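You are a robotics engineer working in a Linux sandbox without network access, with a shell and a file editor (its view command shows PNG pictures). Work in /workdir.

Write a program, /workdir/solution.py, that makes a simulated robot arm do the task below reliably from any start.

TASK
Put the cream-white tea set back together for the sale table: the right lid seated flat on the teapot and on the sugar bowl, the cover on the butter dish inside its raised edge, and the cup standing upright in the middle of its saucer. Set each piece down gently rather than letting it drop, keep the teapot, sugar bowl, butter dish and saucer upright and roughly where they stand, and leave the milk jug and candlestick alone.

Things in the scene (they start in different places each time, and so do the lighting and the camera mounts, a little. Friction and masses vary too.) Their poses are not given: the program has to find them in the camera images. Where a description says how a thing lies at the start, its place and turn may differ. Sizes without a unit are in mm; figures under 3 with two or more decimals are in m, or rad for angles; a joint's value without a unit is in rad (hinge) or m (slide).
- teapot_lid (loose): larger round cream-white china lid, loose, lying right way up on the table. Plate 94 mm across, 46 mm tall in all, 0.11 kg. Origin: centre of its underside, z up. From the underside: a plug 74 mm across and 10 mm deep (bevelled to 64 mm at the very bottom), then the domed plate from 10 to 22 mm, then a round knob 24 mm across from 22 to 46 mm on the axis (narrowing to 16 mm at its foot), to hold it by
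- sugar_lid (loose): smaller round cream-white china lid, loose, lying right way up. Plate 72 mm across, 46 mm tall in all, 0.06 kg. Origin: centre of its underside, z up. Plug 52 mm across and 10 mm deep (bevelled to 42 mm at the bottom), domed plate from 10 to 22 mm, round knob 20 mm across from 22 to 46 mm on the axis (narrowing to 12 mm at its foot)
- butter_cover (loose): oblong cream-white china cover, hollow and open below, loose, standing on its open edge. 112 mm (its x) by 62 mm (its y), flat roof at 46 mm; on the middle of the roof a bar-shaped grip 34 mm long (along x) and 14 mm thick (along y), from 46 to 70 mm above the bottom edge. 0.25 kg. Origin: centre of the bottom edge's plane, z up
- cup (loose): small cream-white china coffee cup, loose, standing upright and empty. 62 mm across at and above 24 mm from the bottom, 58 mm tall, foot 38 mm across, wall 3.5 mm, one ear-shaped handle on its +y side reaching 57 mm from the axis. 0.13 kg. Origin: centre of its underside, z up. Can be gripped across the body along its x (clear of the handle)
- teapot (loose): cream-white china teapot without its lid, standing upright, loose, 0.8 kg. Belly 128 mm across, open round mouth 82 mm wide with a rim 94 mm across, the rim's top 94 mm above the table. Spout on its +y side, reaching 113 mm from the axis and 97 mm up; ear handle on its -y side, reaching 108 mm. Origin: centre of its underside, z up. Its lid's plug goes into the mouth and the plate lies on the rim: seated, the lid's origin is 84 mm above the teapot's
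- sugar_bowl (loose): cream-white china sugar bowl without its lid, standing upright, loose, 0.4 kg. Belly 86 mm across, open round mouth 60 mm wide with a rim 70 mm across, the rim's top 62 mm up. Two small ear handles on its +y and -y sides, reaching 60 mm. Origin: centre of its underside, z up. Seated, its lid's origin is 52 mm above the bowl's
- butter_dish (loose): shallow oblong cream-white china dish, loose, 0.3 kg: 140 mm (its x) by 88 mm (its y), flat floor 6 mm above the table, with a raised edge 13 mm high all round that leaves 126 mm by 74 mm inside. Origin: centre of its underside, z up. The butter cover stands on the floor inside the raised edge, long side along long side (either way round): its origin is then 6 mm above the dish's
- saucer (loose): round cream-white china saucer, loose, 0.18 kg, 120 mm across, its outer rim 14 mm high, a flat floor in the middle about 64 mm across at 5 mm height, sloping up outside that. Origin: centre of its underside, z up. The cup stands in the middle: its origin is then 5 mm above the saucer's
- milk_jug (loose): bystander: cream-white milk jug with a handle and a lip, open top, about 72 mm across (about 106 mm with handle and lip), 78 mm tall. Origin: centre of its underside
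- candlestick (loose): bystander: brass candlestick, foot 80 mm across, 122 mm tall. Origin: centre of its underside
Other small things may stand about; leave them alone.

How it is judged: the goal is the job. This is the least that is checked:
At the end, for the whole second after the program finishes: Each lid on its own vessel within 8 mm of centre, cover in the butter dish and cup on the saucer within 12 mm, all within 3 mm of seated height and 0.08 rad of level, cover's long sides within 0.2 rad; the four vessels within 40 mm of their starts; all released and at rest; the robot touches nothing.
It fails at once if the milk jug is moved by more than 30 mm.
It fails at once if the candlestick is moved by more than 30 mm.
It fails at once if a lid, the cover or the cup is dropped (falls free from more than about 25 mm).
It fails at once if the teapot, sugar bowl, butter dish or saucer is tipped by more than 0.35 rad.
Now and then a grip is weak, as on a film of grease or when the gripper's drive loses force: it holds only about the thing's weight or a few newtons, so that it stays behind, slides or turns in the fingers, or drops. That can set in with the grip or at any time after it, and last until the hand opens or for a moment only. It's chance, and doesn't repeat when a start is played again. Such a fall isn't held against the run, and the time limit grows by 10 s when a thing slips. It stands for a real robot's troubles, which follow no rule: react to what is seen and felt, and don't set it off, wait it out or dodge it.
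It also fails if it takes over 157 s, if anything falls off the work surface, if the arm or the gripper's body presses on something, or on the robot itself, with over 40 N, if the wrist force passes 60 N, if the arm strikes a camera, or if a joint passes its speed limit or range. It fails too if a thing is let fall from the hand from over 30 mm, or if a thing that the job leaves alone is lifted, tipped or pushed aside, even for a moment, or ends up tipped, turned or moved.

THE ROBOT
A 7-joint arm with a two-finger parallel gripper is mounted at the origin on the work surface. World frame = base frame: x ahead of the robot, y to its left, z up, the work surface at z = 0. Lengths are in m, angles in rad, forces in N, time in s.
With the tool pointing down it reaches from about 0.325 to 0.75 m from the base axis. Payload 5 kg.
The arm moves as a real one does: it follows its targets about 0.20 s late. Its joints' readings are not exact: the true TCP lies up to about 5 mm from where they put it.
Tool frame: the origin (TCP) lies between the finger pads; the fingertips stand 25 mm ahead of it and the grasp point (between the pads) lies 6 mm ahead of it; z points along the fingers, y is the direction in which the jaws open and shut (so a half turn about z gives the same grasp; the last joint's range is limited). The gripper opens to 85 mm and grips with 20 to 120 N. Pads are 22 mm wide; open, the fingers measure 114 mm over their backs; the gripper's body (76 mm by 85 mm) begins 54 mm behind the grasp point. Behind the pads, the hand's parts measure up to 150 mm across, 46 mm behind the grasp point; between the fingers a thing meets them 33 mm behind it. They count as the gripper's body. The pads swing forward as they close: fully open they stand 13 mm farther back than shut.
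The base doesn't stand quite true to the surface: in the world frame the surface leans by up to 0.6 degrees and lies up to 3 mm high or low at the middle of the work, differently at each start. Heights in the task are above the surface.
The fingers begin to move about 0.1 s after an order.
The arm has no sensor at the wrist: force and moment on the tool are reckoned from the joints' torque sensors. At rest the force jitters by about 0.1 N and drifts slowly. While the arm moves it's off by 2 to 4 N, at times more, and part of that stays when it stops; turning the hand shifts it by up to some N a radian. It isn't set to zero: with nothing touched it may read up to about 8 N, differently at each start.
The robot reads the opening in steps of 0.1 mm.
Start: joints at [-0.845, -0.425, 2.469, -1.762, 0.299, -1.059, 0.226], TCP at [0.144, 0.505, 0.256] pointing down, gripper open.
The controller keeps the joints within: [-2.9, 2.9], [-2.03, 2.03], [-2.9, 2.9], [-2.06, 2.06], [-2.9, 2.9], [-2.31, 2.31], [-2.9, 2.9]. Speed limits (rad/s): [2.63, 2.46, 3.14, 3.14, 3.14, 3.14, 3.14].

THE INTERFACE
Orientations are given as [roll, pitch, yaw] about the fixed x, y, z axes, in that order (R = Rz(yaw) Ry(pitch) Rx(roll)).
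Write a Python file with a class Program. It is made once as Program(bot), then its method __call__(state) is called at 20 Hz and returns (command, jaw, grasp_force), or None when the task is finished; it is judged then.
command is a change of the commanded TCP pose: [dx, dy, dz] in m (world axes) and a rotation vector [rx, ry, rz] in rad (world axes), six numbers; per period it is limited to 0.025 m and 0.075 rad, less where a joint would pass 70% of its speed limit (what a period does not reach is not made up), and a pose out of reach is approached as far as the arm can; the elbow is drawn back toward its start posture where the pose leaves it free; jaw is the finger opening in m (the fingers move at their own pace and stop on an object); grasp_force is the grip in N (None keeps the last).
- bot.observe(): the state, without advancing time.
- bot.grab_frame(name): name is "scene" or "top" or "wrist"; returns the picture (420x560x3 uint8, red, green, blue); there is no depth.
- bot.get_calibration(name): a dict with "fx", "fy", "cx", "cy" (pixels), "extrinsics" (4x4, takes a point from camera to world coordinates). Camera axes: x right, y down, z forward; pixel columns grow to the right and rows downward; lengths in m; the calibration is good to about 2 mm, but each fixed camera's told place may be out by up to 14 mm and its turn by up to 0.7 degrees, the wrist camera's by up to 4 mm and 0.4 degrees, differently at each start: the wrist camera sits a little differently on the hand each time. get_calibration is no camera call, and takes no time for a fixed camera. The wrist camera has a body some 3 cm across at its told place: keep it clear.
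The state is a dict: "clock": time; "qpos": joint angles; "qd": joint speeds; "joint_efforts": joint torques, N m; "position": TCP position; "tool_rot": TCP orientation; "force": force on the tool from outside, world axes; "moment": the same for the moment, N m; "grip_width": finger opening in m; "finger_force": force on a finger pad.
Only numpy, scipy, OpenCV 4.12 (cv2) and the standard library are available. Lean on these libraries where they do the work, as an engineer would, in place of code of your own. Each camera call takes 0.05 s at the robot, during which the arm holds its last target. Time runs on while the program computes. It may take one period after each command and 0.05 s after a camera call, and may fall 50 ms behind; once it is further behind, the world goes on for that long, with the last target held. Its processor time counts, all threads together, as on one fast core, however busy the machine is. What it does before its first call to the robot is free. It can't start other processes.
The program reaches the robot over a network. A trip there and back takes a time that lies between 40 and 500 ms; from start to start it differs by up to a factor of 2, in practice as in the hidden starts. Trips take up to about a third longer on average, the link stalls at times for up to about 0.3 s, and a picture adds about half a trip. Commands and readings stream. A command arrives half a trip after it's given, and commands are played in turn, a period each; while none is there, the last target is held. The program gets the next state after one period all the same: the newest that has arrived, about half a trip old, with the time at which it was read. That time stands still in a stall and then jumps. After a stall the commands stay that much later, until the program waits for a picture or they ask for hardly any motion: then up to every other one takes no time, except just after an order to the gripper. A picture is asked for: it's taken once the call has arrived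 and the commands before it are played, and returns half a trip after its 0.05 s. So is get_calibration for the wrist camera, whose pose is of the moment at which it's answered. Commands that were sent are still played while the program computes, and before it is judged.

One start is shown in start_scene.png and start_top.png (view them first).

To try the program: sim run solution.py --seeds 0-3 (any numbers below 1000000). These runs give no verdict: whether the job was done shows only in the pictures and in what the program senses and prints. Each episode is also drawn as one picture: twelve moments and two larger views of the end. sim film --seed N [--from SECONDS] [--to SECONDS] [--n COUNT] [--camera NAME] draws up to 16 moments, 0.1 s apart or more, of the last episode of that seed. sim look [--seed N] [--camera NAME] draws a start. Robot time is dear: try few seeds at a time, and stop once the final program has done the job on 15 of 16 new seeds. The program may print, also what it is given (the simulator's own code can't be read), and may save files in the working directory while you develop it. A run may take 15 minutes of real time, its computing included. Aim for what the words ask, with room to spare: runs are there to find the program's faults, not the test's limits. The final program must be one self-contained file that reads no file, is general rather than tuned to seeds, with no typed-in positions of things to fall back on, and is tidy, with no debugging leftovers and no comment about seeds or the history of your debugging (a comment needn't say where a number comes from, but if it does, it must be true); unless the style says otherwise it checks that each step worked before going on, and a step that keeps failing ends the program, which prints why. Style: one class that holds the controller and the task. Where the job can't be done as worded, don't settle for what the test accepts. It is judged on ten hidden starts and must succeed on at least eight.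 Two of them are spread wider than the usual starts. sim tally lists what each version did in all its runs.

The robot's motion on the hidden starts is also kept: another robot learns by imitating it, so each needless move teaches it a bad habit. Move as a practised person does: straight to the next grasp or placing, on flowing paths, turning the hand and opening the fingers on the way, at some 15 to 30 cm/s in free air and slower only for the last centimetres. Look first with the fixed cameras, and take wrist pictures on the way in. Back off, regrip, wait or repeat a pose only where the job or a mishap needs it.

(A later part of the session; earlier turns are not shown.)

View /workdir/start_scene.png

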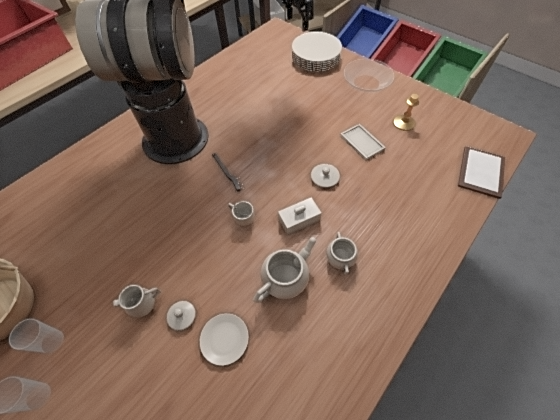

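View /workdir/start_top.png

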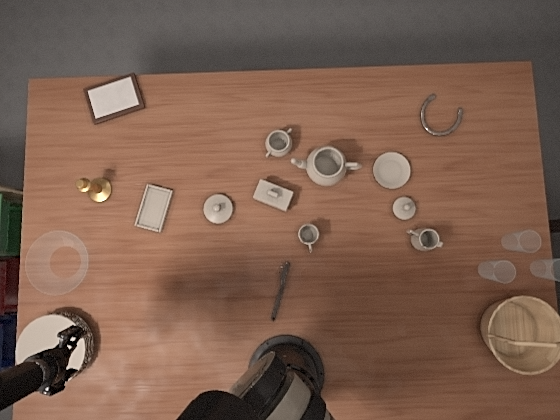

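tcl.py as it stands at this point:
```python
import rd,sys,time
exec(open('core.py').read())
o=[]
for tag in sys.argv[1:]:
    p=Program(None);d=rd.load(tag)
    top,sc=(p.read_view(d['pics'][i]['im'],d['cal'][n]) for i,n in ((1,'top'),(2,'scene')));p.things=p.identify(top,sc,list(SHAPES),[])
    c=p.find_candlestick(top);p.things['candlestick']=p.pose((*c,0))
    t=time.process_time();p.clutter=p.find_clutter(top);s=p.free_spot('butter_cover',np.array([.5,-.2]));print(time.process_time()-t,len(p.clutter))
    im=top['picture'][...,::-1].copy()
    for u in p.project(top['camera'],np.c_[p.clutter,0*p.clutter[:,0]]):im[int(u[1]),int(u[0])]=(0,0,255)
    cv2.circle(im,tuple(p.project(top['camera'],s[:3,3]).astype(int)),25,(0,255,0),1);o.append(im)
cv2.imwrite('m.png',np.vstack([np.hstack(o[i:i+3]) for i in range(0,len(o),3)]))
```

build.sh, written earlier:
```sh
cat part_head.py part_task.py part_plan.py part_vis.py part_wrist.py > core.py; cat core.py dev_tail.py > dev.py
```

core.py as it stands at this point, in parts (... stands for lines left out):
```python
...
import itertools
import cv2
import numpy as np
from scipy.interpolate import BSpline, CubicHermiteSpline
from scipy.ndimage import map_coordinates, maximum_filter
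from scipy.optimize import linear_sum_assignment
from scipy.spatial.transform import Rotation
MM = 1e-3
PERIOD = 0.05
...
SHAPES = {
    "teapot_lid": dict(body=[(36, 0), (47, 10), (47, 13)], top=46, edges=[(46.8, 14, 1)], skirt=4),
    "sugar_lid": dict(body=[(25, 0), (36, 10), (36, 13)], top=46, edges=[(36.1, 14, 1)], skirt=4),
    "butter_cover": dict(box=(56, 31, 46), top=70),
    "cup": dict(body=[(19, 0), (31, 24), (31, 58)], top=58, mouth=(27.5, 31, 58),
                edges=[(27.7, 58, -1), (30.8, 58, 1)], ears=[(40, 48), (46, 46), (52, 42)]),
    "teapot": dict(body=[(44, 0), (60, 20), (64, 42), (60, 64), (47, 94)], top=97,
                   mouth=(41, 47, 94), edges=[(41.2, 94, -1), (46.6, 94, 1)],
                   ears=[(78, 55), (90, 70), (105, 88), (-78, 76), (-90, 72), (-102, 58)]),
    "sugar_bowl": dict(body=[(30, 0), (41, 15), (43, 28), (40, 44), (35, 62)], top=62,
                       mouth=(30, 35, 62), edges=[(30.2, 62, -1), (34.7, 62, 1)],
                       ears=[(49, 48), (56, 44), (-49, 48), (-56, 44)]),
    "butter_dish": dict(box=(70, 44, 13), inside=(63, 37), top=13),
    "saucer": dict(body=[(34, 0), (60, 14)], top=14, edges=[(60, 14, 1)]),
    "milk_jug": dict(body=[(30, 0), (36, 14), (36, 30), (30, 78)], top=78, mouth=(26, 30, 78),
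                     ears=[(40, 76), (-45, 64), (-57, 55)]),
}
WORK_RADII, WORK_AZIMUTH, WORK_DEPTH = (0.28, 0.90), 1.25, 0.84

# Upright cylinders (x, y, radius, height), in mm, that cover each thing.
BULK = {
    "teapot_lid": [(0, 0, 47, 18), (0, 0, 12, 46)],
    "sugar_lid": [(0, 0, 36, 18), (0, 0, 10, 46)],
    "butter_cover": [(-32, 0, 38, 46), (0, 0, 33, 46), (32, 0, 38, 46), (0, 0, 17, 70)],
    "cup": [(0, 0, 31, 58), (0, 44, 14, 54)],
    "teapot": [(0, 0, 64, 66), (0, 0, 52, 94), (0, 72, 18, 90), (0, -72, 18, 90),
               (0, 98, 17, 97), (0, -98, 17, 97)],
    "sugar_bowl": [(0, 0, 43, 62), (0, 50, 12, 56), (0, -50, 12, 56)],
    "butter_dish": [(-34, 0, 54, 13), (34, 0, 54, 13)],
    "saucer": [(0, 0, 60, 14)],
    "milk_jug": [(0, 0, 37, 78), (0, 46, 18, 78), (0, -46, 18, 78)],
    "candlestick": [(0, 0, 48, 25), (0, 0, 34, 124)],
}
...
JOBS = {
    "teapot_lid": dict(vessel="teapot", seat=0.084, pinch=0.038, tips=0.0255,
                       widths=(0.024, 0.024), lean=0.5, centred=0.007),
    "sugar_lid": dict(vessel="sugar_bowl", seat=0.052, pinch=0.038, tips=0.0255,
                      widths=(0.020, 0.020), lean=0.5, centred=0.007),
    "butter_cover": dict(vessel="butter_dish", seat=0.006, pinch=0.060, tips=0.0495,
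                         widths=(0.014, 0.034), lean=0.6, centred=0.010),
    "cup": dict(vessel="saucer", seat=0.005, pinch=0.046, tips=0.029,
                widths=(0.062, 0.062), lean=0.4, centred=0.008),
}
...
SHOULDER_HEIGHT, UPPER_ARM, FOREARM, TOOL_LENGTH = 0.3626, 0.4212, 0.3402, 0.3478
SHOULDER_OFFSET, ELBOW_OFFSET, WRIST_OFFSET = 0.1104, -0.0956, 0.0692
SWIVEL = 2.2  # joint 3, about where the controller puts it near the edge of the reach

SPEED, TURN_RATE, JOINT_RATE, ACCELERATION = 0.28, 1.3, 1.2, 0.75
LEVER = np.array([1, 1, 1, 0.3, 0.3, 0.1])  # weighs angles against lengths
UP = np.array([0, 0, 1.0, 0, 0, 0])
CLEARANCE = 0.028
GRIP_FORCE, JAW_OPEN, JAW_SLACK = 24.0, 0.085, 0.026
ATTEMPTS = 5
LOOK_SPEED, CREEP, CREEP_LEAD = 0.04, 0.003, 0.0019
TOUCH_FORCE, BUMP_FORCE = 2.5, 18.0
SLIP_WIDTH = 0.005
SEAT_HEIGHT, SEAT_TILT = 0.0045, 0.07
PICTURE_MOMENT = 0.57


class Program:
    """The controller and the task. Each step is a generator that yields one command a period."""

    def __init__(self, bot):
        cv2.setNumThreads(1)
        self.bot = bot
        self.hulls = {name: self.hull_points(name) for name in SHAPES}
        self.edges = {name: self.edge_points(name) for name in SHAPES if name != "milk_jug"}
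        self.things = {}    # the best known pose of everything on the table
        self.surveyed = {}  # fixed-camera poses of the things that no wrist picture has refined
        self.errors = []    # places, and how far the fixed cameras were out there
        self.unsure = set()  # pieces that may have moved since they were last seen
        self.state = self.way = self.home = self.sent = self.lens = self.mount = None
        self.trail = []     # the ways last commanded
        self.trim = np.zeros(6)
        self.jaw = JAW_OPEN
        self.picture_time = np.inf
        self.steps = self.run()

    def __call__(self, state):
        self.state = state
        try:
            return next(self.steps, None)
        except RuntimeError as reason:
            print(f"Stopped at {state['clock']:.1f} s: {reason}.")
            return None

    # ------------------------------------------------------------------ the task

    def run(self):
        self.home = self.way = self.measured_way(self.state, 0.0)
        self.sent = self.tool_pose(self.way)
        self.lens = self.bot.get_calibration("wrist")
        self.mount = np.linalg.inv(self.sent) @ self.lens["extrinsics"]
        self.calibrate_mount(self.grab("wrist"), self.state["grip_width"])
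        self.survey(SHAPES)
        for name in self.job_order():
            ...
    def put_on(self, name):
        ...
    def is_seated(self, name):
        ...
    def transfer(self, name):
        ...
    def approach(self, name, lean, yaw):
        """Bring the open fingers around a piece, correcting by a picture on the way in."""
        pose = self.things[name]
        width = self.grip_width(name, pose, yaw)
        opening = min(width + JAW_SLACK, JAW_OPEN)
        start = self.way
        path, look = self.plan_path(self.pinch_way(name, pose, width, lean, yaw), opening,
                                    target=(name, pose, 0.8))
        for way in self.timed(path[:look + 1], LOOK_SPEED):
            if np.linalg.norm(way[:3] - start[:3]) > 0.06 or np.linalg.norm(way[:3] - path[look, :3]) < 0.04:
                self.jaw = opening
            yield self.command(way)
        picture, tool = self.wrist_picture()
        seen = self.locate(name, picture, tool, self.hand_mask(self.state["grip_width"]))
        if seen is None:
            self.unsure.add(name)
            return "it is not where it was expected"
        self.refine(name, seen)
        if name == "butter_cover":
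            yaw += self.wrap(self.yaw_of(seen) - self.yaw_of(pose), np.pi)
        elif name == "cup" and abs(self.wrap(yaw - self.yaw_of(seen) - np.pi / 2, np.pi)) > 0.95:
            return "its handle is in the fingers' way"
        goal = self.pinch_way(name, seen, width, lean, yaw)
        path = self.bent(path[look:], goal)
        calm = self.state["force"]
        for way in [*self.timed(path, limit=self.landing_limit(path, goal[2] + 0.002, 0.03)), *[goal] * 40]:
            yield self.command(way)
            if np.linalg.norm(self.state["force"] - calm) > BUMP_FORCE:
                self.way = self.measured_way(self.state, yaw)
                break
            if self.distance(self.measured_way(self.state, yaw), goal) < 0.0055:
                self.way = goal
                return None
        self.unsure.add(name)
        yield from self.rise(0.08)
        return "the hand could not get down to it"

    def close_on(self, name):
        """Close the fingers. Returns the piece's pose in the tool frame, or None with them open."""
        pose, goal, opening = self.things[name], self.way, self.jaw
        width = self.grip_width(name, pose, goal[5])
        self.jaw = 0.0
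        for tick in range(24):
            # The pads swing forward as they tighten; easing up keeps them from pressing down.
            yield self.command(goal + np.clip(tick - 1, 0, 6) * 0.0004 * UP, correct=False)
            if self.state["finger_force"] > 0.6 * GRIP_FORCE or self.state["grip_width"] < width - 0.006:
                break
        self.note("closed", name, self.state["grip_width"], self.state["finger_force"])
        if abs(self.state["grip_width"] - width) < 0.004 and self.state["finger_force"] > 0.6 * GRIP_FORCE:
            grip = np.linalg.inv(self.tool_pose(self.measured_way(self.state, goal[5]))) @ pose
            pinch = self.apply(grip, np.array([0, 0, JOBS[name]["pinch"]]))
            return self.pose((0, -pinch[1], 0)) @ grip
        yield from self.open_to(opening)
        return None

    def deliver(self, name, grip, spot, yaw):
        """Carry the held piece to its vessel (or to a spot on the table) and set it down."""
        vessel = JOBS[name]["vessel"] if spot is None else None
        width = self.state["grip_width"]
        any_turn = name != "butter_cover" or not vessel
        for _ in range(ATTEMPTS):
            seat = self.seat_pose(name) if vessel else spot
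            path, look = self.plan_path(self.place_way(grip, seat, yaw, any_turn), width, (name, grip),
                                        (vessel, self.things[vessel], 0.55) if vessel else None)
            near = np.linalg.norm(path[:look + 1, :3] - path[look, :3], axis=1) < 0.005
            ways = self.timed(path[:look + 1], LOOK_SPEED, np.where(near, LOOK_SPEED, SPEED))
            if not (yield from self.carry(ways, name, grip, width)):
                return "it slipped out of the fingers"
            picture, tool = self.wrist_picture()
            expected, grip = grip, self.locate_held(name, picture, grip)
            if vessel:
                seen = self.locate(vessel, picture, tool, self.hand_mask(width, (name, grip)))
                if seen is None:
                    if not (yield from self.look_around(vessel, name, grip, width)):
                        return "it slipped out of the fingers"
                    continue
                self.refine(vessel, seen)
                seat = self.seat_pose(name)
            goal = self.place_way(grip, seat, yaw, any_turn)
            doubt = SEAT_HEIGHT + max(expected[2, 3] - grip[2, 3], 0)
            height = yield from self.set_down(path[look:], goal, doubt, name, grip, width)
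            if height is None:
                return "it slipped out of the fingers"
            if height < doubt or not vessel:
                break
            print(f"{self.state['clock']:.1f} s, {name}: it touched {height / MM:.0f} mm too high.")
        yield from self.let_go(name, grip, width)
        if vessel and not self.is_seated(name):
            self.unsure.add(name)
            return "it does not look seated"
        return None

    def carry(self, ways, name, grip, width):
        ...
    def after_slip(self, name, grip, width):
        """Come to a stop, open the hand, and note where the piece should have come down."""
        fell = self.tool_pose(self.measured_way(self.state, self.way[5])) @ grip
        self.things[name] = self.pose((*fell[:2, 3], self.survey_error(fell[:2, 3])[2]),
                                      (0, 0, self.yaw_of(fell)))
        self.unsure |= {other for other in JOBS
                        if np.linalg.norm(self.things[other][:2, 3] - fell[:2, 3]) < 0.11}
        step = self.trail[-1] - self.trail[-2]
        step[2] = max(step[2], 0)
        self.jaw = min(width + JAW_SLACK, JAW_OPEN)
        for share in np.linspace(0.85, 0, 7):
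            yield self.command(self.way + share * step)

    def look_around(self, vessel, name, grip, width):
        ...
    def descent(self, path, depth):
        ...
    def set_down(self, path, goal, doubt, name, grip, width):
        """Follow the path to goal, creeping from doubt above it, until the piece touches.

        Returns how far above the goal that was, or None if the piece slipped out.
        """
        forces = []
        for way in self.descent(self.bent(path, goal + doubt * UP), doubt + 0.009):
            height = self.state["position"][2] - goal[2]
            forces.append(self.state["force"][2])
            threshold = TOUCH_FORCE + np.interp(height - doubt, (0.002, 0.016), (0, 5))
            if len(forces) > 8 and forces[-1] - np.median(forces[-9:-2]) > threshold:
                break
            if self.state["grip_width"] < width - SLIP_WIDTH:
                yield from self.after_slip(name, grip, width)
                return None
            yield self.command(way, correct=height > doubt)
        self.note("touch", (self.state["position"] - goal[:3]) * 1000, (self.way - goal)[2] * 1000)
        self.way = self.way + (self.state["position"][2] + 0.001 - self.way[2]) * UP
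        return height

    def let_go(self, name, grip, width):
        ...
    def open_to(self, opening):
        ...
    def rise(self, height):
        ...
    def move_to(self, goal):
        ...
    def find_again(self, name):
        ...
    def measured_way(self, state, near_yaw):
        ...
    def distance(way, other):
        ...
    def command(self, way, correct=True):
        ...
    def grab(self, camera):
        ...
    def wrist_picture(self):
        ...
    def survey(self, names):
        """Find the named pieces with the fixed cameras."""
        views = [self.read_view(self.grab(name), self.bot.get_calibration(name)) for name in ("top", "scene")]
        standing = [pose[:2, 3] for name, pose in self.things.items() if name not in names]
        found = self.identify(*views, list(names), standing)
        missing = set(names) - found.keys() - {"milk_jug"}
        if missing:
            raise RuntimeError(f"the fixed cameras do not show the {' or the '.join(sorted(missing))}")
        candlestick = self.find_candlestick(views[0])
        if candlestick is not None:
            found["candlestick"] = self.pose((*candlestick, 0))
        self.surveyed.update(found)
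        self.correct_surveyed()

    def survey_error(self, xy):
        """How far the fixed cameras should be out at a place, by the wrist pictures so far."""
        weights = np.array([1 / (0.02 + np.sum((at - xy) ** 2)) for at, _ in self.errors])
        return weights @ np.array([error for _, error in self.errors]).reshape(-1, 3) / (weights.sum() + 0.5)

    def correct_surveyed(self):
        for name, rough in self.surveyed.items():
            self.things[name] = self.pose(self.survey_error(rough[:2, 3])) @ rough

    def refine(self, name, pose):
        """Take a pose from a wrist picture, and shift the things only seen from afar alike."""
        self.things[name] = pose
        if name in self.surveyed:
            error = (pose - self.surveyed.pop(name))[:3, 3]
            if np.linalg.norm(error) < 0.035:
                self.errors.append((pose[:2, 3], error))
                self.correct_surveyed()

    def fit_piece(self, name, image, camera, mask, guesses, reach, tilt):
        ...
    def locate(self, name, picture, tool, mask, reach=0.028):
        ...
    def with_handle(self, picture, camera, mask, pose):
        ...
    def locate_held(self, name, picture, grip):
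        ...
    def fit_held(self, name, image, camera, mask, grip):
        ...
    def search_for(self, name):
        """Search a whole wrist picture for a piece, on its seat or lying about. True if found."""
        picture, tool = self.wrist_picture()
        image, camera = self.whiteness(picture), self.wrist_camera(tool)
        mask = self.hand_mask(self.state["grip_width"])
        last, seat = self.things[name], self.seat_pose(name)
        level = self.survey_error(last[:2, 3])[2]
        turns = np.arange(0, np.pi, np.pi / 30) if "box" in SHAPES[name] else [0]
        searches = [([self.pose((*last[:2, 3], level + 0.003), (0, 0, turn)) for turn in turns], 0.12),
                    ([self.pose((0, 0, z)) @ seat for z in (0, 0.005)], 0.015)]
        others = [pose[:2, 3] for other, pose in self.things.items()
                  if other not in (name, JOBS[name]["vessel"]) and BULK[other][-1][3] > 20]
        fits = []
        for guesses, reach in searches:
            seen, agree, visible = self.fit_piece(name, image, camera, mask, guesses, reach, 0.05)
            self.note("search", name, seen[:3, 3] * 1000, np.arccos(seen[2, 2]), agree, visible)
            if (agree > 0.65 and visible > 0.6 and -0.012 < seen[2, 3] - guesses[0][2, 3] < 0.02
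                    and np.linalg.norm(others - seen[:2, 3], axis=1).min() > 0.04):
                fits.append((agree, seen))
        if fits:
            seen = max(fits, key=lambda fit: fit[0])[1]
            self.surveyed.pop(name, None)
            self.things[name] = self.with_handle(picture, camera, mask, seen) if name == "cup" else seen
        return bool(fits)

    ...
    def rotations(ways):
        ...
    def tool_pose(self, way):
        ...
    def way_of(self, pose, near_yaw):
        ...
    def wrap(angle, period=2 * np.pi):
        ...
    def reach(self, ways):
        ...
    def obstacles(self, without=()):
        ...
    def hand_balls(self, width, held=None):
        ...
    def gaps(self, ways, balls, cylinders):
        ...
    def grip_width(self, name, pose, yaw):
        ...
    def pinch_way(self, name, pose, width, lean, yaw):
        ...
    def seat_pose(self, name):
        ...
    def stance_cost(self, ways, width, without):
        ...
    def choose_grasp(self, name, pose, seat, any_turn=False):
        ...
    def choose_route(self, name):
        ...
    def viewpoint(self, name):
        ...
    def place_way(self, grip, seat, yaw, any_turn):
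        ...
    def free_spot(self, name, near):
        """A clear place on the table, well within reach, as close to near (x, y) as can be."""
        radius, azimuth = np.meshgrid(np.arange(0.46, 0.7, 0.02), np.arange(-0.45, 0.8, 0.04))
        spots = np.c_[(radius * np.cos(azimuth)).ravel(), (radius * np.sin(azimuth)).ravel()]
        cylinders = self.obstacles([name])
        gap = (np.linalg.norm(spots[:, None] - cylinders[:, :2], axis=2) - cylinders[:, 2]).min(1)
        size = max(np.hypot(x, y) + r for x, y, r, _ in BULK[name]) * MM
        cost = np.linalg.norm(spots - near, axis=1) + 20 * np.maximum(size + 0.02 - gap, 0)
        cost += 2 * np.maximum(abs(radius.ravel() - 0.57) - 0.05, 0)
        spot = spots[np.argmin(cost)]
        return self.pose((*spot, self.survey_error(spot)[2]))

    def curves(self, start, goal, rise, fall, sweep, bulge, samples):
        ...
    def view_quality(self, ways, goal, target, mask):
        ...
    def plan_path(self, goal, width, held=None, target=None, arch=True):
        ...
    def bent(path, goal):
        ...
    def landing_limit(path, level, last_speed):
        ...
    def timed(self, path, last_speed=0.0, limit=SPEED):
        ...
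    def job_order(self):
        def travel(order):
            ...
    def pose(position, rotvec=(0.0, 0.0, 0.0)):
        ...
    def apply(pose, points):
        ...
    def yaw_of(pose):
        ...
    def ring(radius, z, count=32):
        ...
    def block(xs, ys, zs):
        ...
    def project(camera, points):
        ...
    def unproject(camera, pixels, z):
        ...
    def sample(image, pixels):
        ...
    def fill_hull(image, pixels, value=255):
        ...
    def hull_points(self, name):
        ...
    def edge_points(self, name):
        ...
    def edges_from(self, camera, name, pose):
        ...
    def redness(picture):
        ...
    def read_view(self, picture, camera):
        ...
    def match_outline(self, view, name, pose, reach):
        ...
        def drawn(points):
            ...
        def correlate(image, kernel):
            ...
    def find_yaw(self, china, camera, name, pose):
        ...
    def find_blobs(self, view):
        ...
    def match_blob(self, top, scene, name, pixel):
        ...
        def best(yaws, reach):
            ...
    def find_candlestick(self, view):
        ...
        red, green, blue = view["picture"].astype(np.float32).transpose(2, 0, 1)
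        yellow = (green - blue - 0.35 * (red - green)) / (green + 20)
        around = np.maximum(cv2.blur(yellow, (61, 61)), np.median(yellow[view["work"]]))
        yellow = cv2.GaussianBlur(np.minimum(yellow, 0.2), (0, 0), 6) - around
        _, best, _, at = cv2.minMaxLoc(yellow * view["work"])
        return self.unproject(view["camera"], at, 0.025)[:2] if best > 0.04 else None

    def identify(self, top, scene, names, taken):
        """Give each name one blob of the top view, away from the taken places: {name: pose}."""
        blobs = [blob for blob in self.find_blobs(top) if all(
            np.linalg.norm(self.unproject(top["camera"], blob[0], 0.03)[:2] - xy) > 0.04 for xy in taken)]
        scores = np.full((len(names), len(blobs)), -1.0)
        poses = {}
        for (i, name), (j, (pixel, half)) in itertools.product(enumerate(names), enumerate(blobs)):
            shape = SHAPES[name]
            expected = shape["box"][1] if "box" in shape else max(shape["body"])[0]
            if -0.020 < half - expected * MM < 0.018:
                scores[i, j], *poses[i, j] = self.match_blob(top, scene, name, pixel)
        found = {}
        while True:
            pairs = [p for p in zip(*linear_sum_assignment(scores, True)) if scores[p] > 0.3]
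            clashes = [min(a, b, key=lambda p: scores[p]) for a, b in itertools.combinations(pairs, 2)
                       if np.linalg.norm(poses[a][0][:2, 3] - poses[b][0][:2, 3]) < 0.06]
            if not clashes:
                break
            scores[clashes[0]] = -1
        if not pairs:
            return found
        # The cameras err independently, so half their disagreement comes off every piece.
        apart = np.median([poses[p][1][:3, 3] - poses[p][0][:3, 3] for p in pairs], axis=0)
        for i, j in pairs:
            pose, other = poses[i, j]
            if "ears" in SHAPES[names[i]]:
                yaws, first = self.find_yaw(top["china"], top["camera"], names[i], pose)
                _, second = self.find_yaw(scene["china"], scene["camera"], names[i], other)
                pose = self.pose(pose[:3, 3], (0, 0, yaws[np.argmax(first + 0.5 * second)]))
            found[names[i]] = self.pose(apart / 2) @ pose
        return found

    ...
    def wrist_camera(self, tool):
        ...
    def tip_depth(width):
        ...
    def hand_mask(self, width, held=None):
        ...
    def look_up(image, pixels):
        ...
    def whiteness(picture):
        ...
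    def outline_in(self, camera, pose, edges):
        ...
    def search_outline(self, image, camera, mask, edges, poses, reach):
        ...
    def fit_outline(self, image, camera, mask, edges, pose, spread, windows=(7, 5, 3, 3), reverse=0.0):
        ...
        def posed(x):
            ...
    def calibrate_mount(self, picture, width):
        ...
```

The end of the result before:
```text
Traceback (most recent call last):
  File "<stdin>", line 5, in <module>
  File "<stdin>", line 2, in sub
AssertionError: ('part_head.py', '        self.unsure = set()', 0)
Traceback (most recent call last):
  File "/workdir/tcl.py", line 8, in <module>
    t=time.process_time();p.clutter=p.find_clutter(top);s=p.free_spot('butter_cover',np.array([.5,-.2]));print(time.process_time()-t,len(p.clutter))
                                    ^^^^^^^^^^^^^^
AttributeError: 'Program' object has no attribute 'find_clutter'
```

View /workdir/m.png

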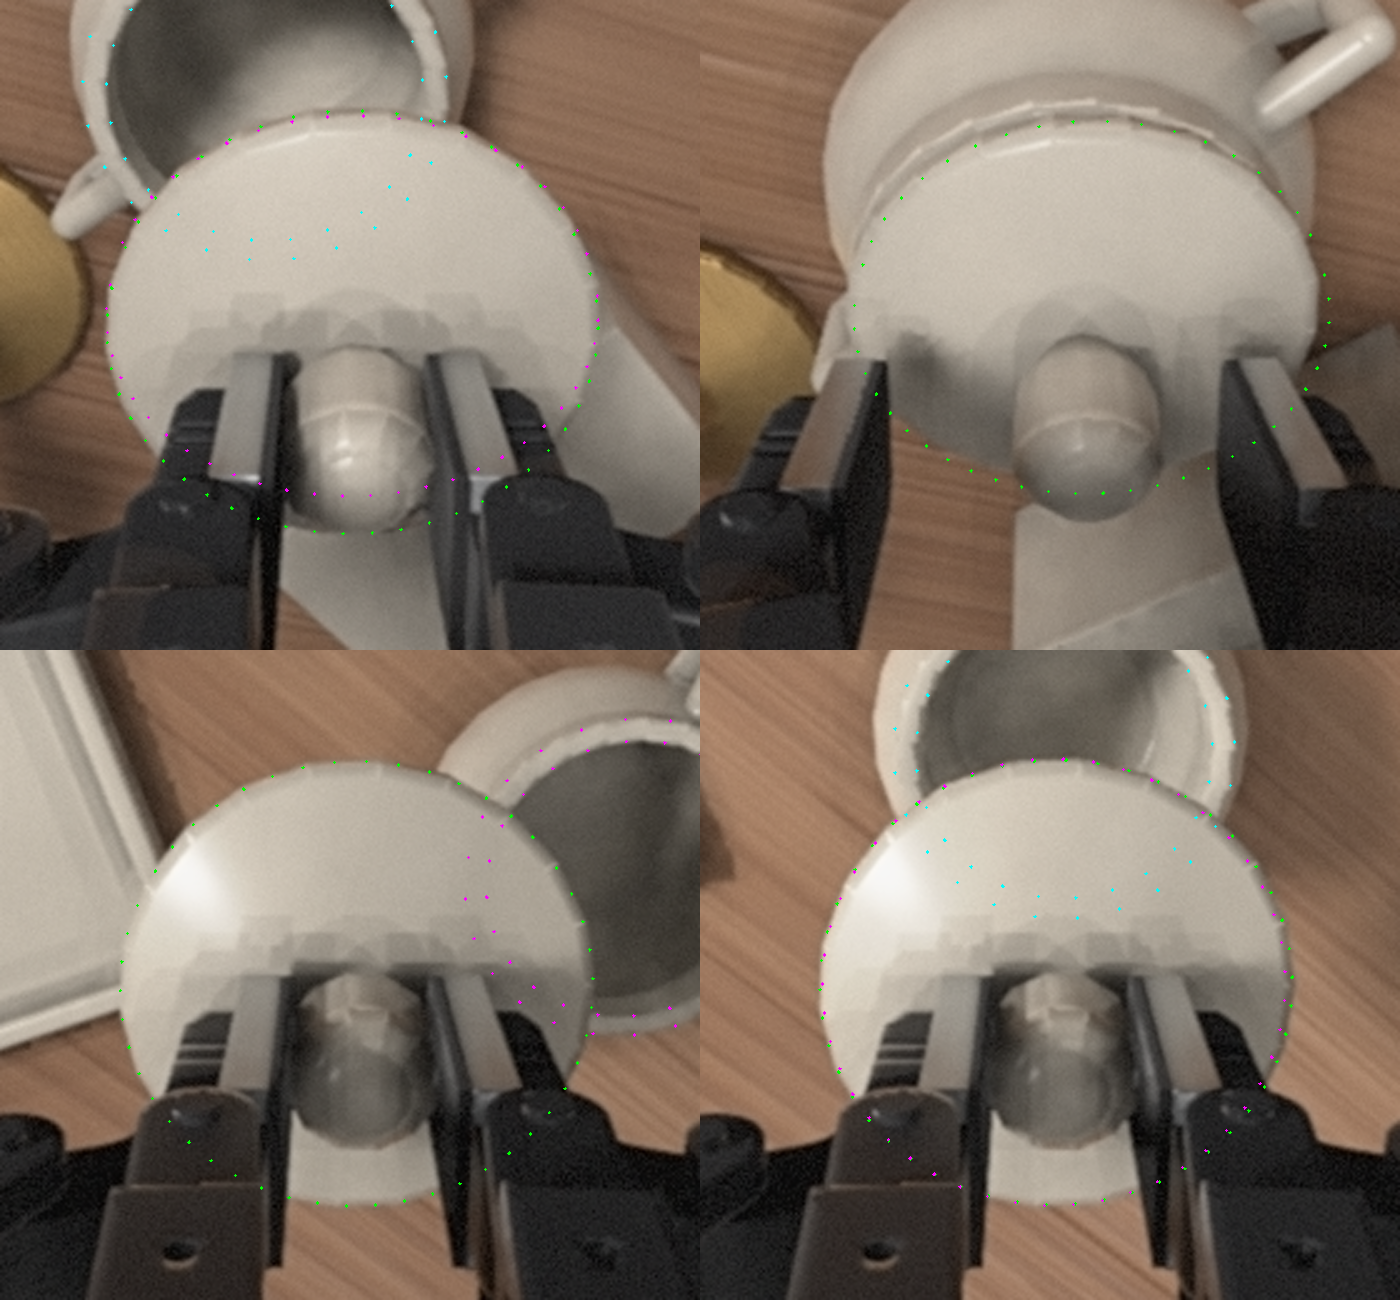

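```bash
cd /workdir && sh build.sh && mkdir -p old && mv part_*.py old/ && echo 'cat core.py dev_tail.py > dev.py' > build.sh && cat > ed.py <<'E'
def sub(a,b,f='core.py'):
    s=open(f).read();assert s.count(a)==1,(a,s.count(a));open(f,'w').write(s.replace(a,b))
E
python3 - <<'E'
from ed import sub
sub('''        self.unsure = set()''','''        self.heights = []   # places, the table's height as seen there, and its spread
        self.clutter = None  # places where something unknown lies on the table
        self.unsure = set()''')
sub('''        weights = np.array([1 / (0.02 + np.sum((at - xy) ** 2)) for at, _ in self.errors])
        return weights @ np.array([error for _, error in self.errors]).reshape(-1, 3) / (weights.sum() + 0.5)

    def correct_surveyed(self):
        for name, rough in self.surveyed.items():
            self.things[name] = self.pose(self.survey_error(rough[:2, 3])) @ rough
''','''        weights = np.array([1 / (0.02 + np.sum((at - xy) ** 2)) for at, _ in self.errors])
        errors = np.array([error for _, error in self.errors]).reshape(-1, 2)
        return weights @ errors / (weights.sum() + 0.5)

    def table_height(self, xy):
        """The table's height at a place: the likeliest plane through the heights seen so far."""
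        seen = np.array(self.heights).reshape(-1, 4)
        places = np.vstack([seen[:, :2], xy]) - TABLE_MIDDLE
        terms = np.c_[np.full(len(places), TABLE_OFFSET), TABLE_SLOPE * places]
        rows = terms[:-1] / seen[:, 3:]
        return terms[-1] @ np.linalg.solve(rows.T @ rows + np.eye(3), rows.T @ (seen[:, 2] / seen[:, 3]))

    def correct_surveyed(self):
        for name, rough in self.surveyed.items():
            xy = rough[:2, 3] + self.survey_error(rough[:2, 3])
            self.things[name] = self.pose((*xy, self.table_height(xy)), (0, 0, self.yaw_of(rough)))
''')
sub("error = (pose - self.surveyed.pop(name))[:3, 3]","error = (pose - self.surveyed.pop(name))[:2, 3]")
sub("self.survey_error(fell[:2, 3])[2]","self.table_height(fell[:2, 3])")
sub("self.survey_error(last[:2, 3])[2]","self.table_height(last[:2, 3])")
sub("self.survey_error(spot)[2]","self.table_height(spot)")
sub("\nWORK_RADII,","\nTABLE_MIDDLE, TABLE_OFFSET, TABLE_SLOPE = (0.52, 0.0), 0.004, 0.008\nWORK_RADII,")
sub('''            return None
        return self.with_handle(picture, camera, mask, seen) if name == "cup" else seen

''','''            return None
        if name in self.surveyed or name not in JOBS:
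            seen = self.on_table(name, seen, camera)
        return self.with_handle(picture, camera, mask, seen) if name == "cup" else seen

    def on_table(self, name, pose, camera):
        """A seen pose, slid along the line of sight onto the table; one picture tells depth poorly."""
        self.heights.append((*pose[:3, 3], 0.001 if name in JOBS else 0.002))
        sight = self.apply(pose, self.edges[name][0].mean(0)) - camera["extrinsics"][:3, 3]
        return self.pose(sight * (self.table_height(pose[:2, 3]) - pose[2, 3]) / sight[2]) @ pose

''')
sub("doubt = SEAT_HEIGHT + max(expected[2, 3] - grip[2, 3], 0)","doubt = SEAT_DOUBT + 0.5 * max(expected[2, 3] - grip[2, 3], 0)")
sub("if height < doubt or not vessel:","if height < SEAT_HEIGHT or not vessel:")
sub("SEAT_HEIGHT, SEAT_TILT = 0.0045, 0.07","SEAT_DOUBT, SEAT_HEIGHT, SEAT_TILT = 0.0037, 0.0045, 0.07")
sub("TOUCH_FORCE, BUMP_FORCE = 2.5","TOUCH_FORCE, BUMP_FORCE = 2.0")
sub("(0.002, 0.016), (0, 5))","(0.001, 0.016), (0, 5.5))")
sub('''        self.surveyed.update(found)
        self.correct_surveyed()
''','''        self.surveyed.update(found)
        self.correct_surveyed()
        self.clutter = self.find_clutter(views[0])
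''')
sub('''    def identify(''','''    def find_clutter(self, view):
        """Places (x, y) that show neither bare wood nor one of the known things."""
        camera, picture = view["camera"], view["picture"]
        plain = cv2.medianBlur(picture, 41).astype(np.float32)
        odd = abs(cv2.blur(picture, (3, 3)) - plain).max(2) / (plain.max(2) + 20)
        known = np.zeros(odd.shape, np.uint8)
        for x, y, radius, top in self.obstacles():
            rings = [self.ring(radius / MM + 20, z) + (x, y, 0) for z in (0, top / MM)]
            self.fill_hull(known, self.project(camera, np.vstack(rings)))
        pixels = np.argwhere(((odd > 0.2) & view["work"] & (known == 0))[::2, ::2])[:, ::-1] * 2
        return self.unproject(camera, pixels, 0.0)[:, :2]

    def identify(''')
sub('''        cylinders = self.obstacles([name])
        gap = (np.linalg.norm(spots''','''        cylinders = np.vstack([self.obstacles([name]), self.clutter @ np.eye(2, 4)])
        gap = (np.linalg.norm(spots''')
E
grep -n "CREEP_LEAD =" core.py; sh build.sh; python3 tcl.py 90473 06295 02987 27112 76548 55761
```

View /workdir/m.png

```text
83:LOOK_SPEED, CREEP, CREEP_LEAD = 0.04, 0.003, 0.0019
0.053626410999999985 185
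0.048184172999999886 195
0.04448995399999989 219
0.048439078999999996 103
0.0523063829999999 139
0.05547299199999989 140
```

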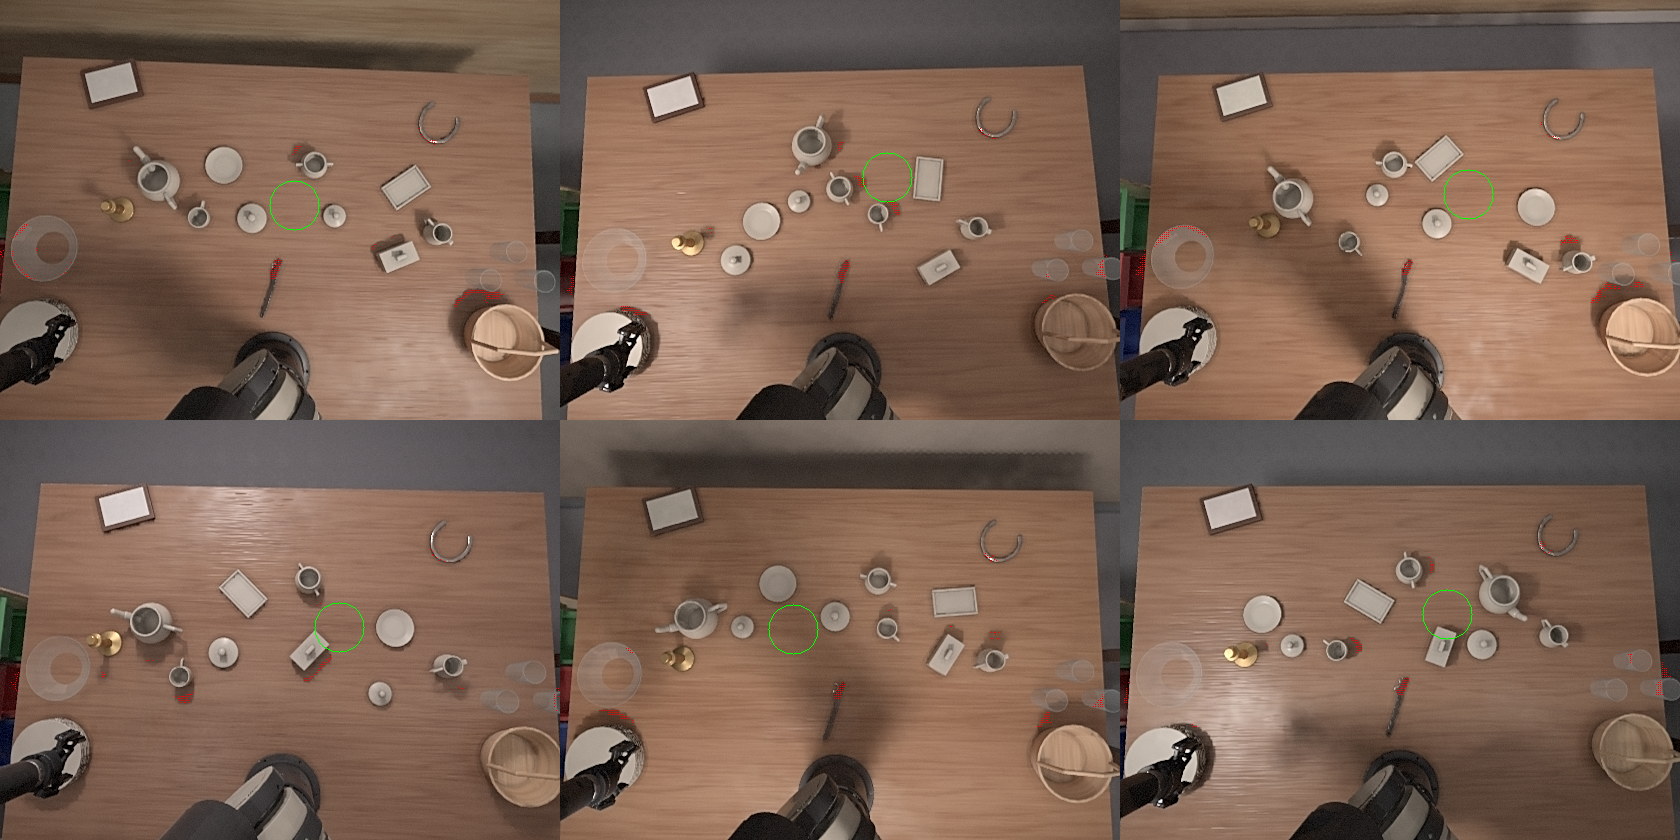

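```bash
cd /workdir && python3 - <<'E'
from ed import sub
sub("self.clutter @ np.eye(2, 4)])","self.clutter @ np.eye(2, 4) - (0, 0, 0.015, 0)])")
s=open('core.py').read();a=s.index('    def close_on');b=s.index('    def deliver')
s=s[:a]+'''    def close_on(self, name):
        """Close the fingers. Returns the piece's pose in the tool frame, or None with them open."""
        pose, goal, opening = self.things[name], self.way, self.jaw
        width = self.grip_width(name, pose, goal[5])
        for _ in range(3):
            self.jaw, moving = 0.0, self.state["clock"]
            for tick in range(30):
                # The pads swing forward as they tighten; easing up keeps them from pressing down.
                yield self.command(goal + np.clip(tick - 1, 0, 6) * 0.0004 * UP, correct=False)
                slack = self.state["grip_width"] - width
                firm = self.state["finger_force"] > 0.6 * GRIP_FORCE
                if slack > 0.004:
                    moving = self.state["clock"]
                if firm or slack < -0.006 or self.state["clock"] > moving + 0.5:
                    break
            self.note("closed", name, self.state["grip_width"], self.state["finger_force"])
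            if firm and abs(slack) < 0.004:
                grip = np.linalg.inv(self.tool_pose(self.measured_way(self.state, goal[5]))) @ pose
                pinch = self.apply(grip, np.array([0, 0, JOBS[name]["pinch"]]))
                return self.pose((0, -pinch[1], 0)) @ grip
            yield from self.open_to(opening)
            if abs(slack) > 0.004:
                break
            print(f"{self.state['clock']:.1f} s, {name}: the grip is weak.")
        return None

'''+s[b:]
open('core.py','w').write(s)
E
sh build.sh; cat dev.py - > inj1.py <<'E'

Logged=Program
class Program(Logged):
    done=set();openfor=0
    def deliver(self,name,grip,spot,yaw):
        if name not in self.done:
            self.done.add(name);self.openfor=13;self.w=self.state['grip_width']+.012;self.note('INJECT stay',name)
        return super().deliver(name,grip,spot,yaw)
    def after_slip(self,name,grip,width):
        yield from super().after_slip(name,grip,width)
        self.note('slip',name,self.things[name][:3,3],self.way)
        if name=='sugar_lid':
            self.things[name][:2,3]=self.free_spot(name,self.things[name][:2,3]*(1,-1))[:2,3]
    def __call__(self,state):
        r=super().__call__(state)
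        if r and self.openfor:
            self.openfor-=1;return r[0],self.w,r[2]
        return r
E
sim run inj1.py --seeds 12-12
```

```text
seed 12: ran (75.93 s, 0.57 s of it while the program computed)
  peaks (forces smoothed over 0.04 s; joint_speed as a share of its limit): {'wrist_N': 28.85, 'joint_speed': 0.34}
  printed:
    tag 27737
      0.7 cost 0.000
      0.7 grasp teapot_lid False -0.000 1.293 1.293
      2.9 pic 0.358 17.429
      3.1 locate teapot_lid [-8.286 -7.925 -2.631] -2.631 -0.000 1.000 0.802
      4.6 closed teapot_lid 0.023 22.510
      4.6 INJECT stay teapot_lid
      6.0 slip teapot_lid [ 0.348  0.37  -0.003] [ 0.45   0.377  0.191  0.001 -0.001  1.293]
    6.0 s, teapot_lid: it slipped out of the fingers.
      6.3 search teapot_lid [336.298 362.228  -1.308] 0.024 1.000 0.719
      6.3 search teapot_lid [571.628 430.499  81.381] 0.002 0.833 0.312
      6.3 cost 0.000
      6.3 grasp teapot_lid False -0.000 1.293 1.293
      7.7 locate teapot_lid [ 2.225 -1.85  -2.303] -3.611 -0.000 1.000 0.896
      9.2 closed teapot_lid 0.023 22.720
     11.4 held teapot_lid [-0.442 -0.333 -0.983] [ 0.002 -0.    -0.   ] 0.845 0.604
     11.4 locate teapot [-3.485  2.235 -0.133] -2.548 -0.000 0.714 0.583
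     13.9 touch [0.088 0.064 1.883] 0.854
     14.4 seat teapot_lid [0.327 0.063 1.852] 0.000 0.707 0.604
     14.4 cost 1.855
     14.4 grasp butter_cover False 0.200 0.393 1.118
     16.9 locate butter_cover [-2.16   1.372  0.672] -1.135 -0.016 1.000 0.875
     18.3 closed butter_cover 0.013 27.328
     18.3 INJECT stay butter_cover
     19.7 slip butter_cover [ 0.498  0.076 -0.001] [ 0.501 -0.045  0.171  0.     0.199  0.665]
    19.7 s, butter_cover: it slipped out of the fingers.
     19.9 search butter_cover [520.981 -26.93    2.844] 0.001 0.193 1.000
     19.9 search butter_cover [ 526.059 -364.749    6.625] 0.000 0.000 0.000
     21.4 search butter_cover [495.185 103.971  -1.885] 0.008 1.000 1.000
     21.4 search butter_cover [ 525.145 -371.563    6.625] 0.000 0.000 0.000
     21.4 cost 1.591
     21.4 grasp butter_cover False 0.200 0.372 1.118
     22.8 locate butter_cover [1.506 4.119 1.84 ] -0.045 0.001 1.000 0.920
     24.3 closed butter_cover 0.013 27.889
     27.4 held butter_cover [-1.383 -0.177  2.515] [ 0.    -0.002 -0.001] 0.891 0.523
     27.4 locate butter_dish [2.063 4.392 2.784] 3.409 0.007 0.620 0.538
     28.6 locate butter_dish [-0.536 -2.982 -3.015] -2.390 0.022 0.833 0.227
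     29.8 held butter_cover [ 0.101  0.229 -0.989] [-0.001  0.004  0.001] 0.933 0.511
     29.8 locate butter_dish [4.495 6.016 3.409] 2.088 -0.024 0.867 0.341
     32.5 touch [0.178 0.059 1.423] 0.311
     33.1 pic 0.350 0.982
     33.1 seat butter_cover [ 0.373 -0.081  1.412] 0.000 0.700 0.455
     33.1 cost 1.254
     33.1 grasp cup False 0.250 0.116 0.116
     35.7 locate cup [1.502 3.362 1.489] -0.305 -0.000 0.917 1.000
     35.7 handle 1.8 -0.087
     37.4 closed cup 0.062 20.451
     37.4 INJECT stay cup
     38.8 slip cup [ 0.426 -0.128 -0.001] [ 0.517 -0.187  0.124 -0.     0.25   0.116]
    38.8 s, cup: it slipped out of the fingers.
     39.1 search cup [ 430.95  -182.457    1.646] 0.011 0.250 1.000
     39.1 search cup [ 532.989 -195.992    4.406] 0.002 0.083 1.000
     40.5 search cup [ 400.553 -122.104   -0.616] 0.007 0.948 1.000
     40.5 search cup [ 520.452 -192.617    9.876] 0.006 0.118 0.792
     40.5 handle 1.8 -1.309
     40.5 cost 0.771
     40.5 grasp cup False 0.250 0.116 0.116
     41.7 locate cup [3.478 2.248 1.262] 0.646 0.000 0.990 1.000
     41.7 handle 1.8 0.087
     43.1 closed cup 0.062 20.673
     44.9 held cup [-0.319  0.089 -0.553] [ 0. -0. -0.] 0.938 0.333
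     44.9 locate saucer [3.328 2.599 0.04 ] -0.298 -0.000 1.000 0.750
     46.9 touch [0.156 0.017 3.003] 1.933
     47.6 pic 0.350 0.690
     47.6 seat cup [-0.367  0.262  2.939] 0.001 0.810 0.656
     47.6 cost 0.780
     47.6 grasp sugar_lid False 0.200 -0.284 -0.284
     49.8 pic 0.367 27.372
     50.0 locate sugar_lid [ 2.213  2.126 -0.092] -0.180 -0.000 1.000 1.000
     51.5 closed sugar_lid 0.019 22.985
     51.5 INJECT stay sugar_lid
     52.9 slip sugar_lid [ 0.337 -0.283 -0.   ] [ 0.397 -0.222  0.136  0.     0.199 -0.284]
    52.9 s, sugar_lid: it slipped out of the fingers.
     53.1 search sugar_lid [462.175 311.72    0.807] 0.000 0.000 0.000
     53.1 search sugar_lid [654.545  57.038  50.965] 0.000 0.000 0.000
     56.1 search sugar_lid [488.785 425.996   2.227] 0.001 0.208 1.000
     56.1 search sugar_lid [658.33   64.171  50.965] 0.000 0.000 0.000
     63.6 pic 0.300 16.938
     63.8 search sugar_lid [ 318.006 -302.51    -0.367] 0.028 1.000 1.000
     63.8 search sugar_lid [652.956  58.961  50.965] 0.000 0.000 0.000
     63.8 cost 0.780
     63.8 grasp sugar_lid False 0.200 -0.307 -0.307
     65.1 locate sugar_lid [1.895 1.061 0.909] 0.542 -0.000 1.000 1.000
     66.6 closed sugar_lid 0.019 23.021
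     69.7 pic 0.300 19.537
     69.9 held sugar_lid [-0.917  0.517  0.433] [-0.002 -0.006  0.   ] 0.889 0.656
     69.9 locate sugar_bowl [-1.525  3.103  1.605] 0.570 6.283 0.919 0.646
     72.8 touch [0.102 0.032 1.116] -0.375
     73.5 pic 0.367 2.080
     73.5 seat sugar_lid [ 0.597 -0.136  1.037] 0.001 0.643 0.729
    The tea set is together.
    trim [0. 0. 0. 0. 0. 0.]
seed 12 drawn, picture: /workdir/pics/film_34_12.png
1 run
```

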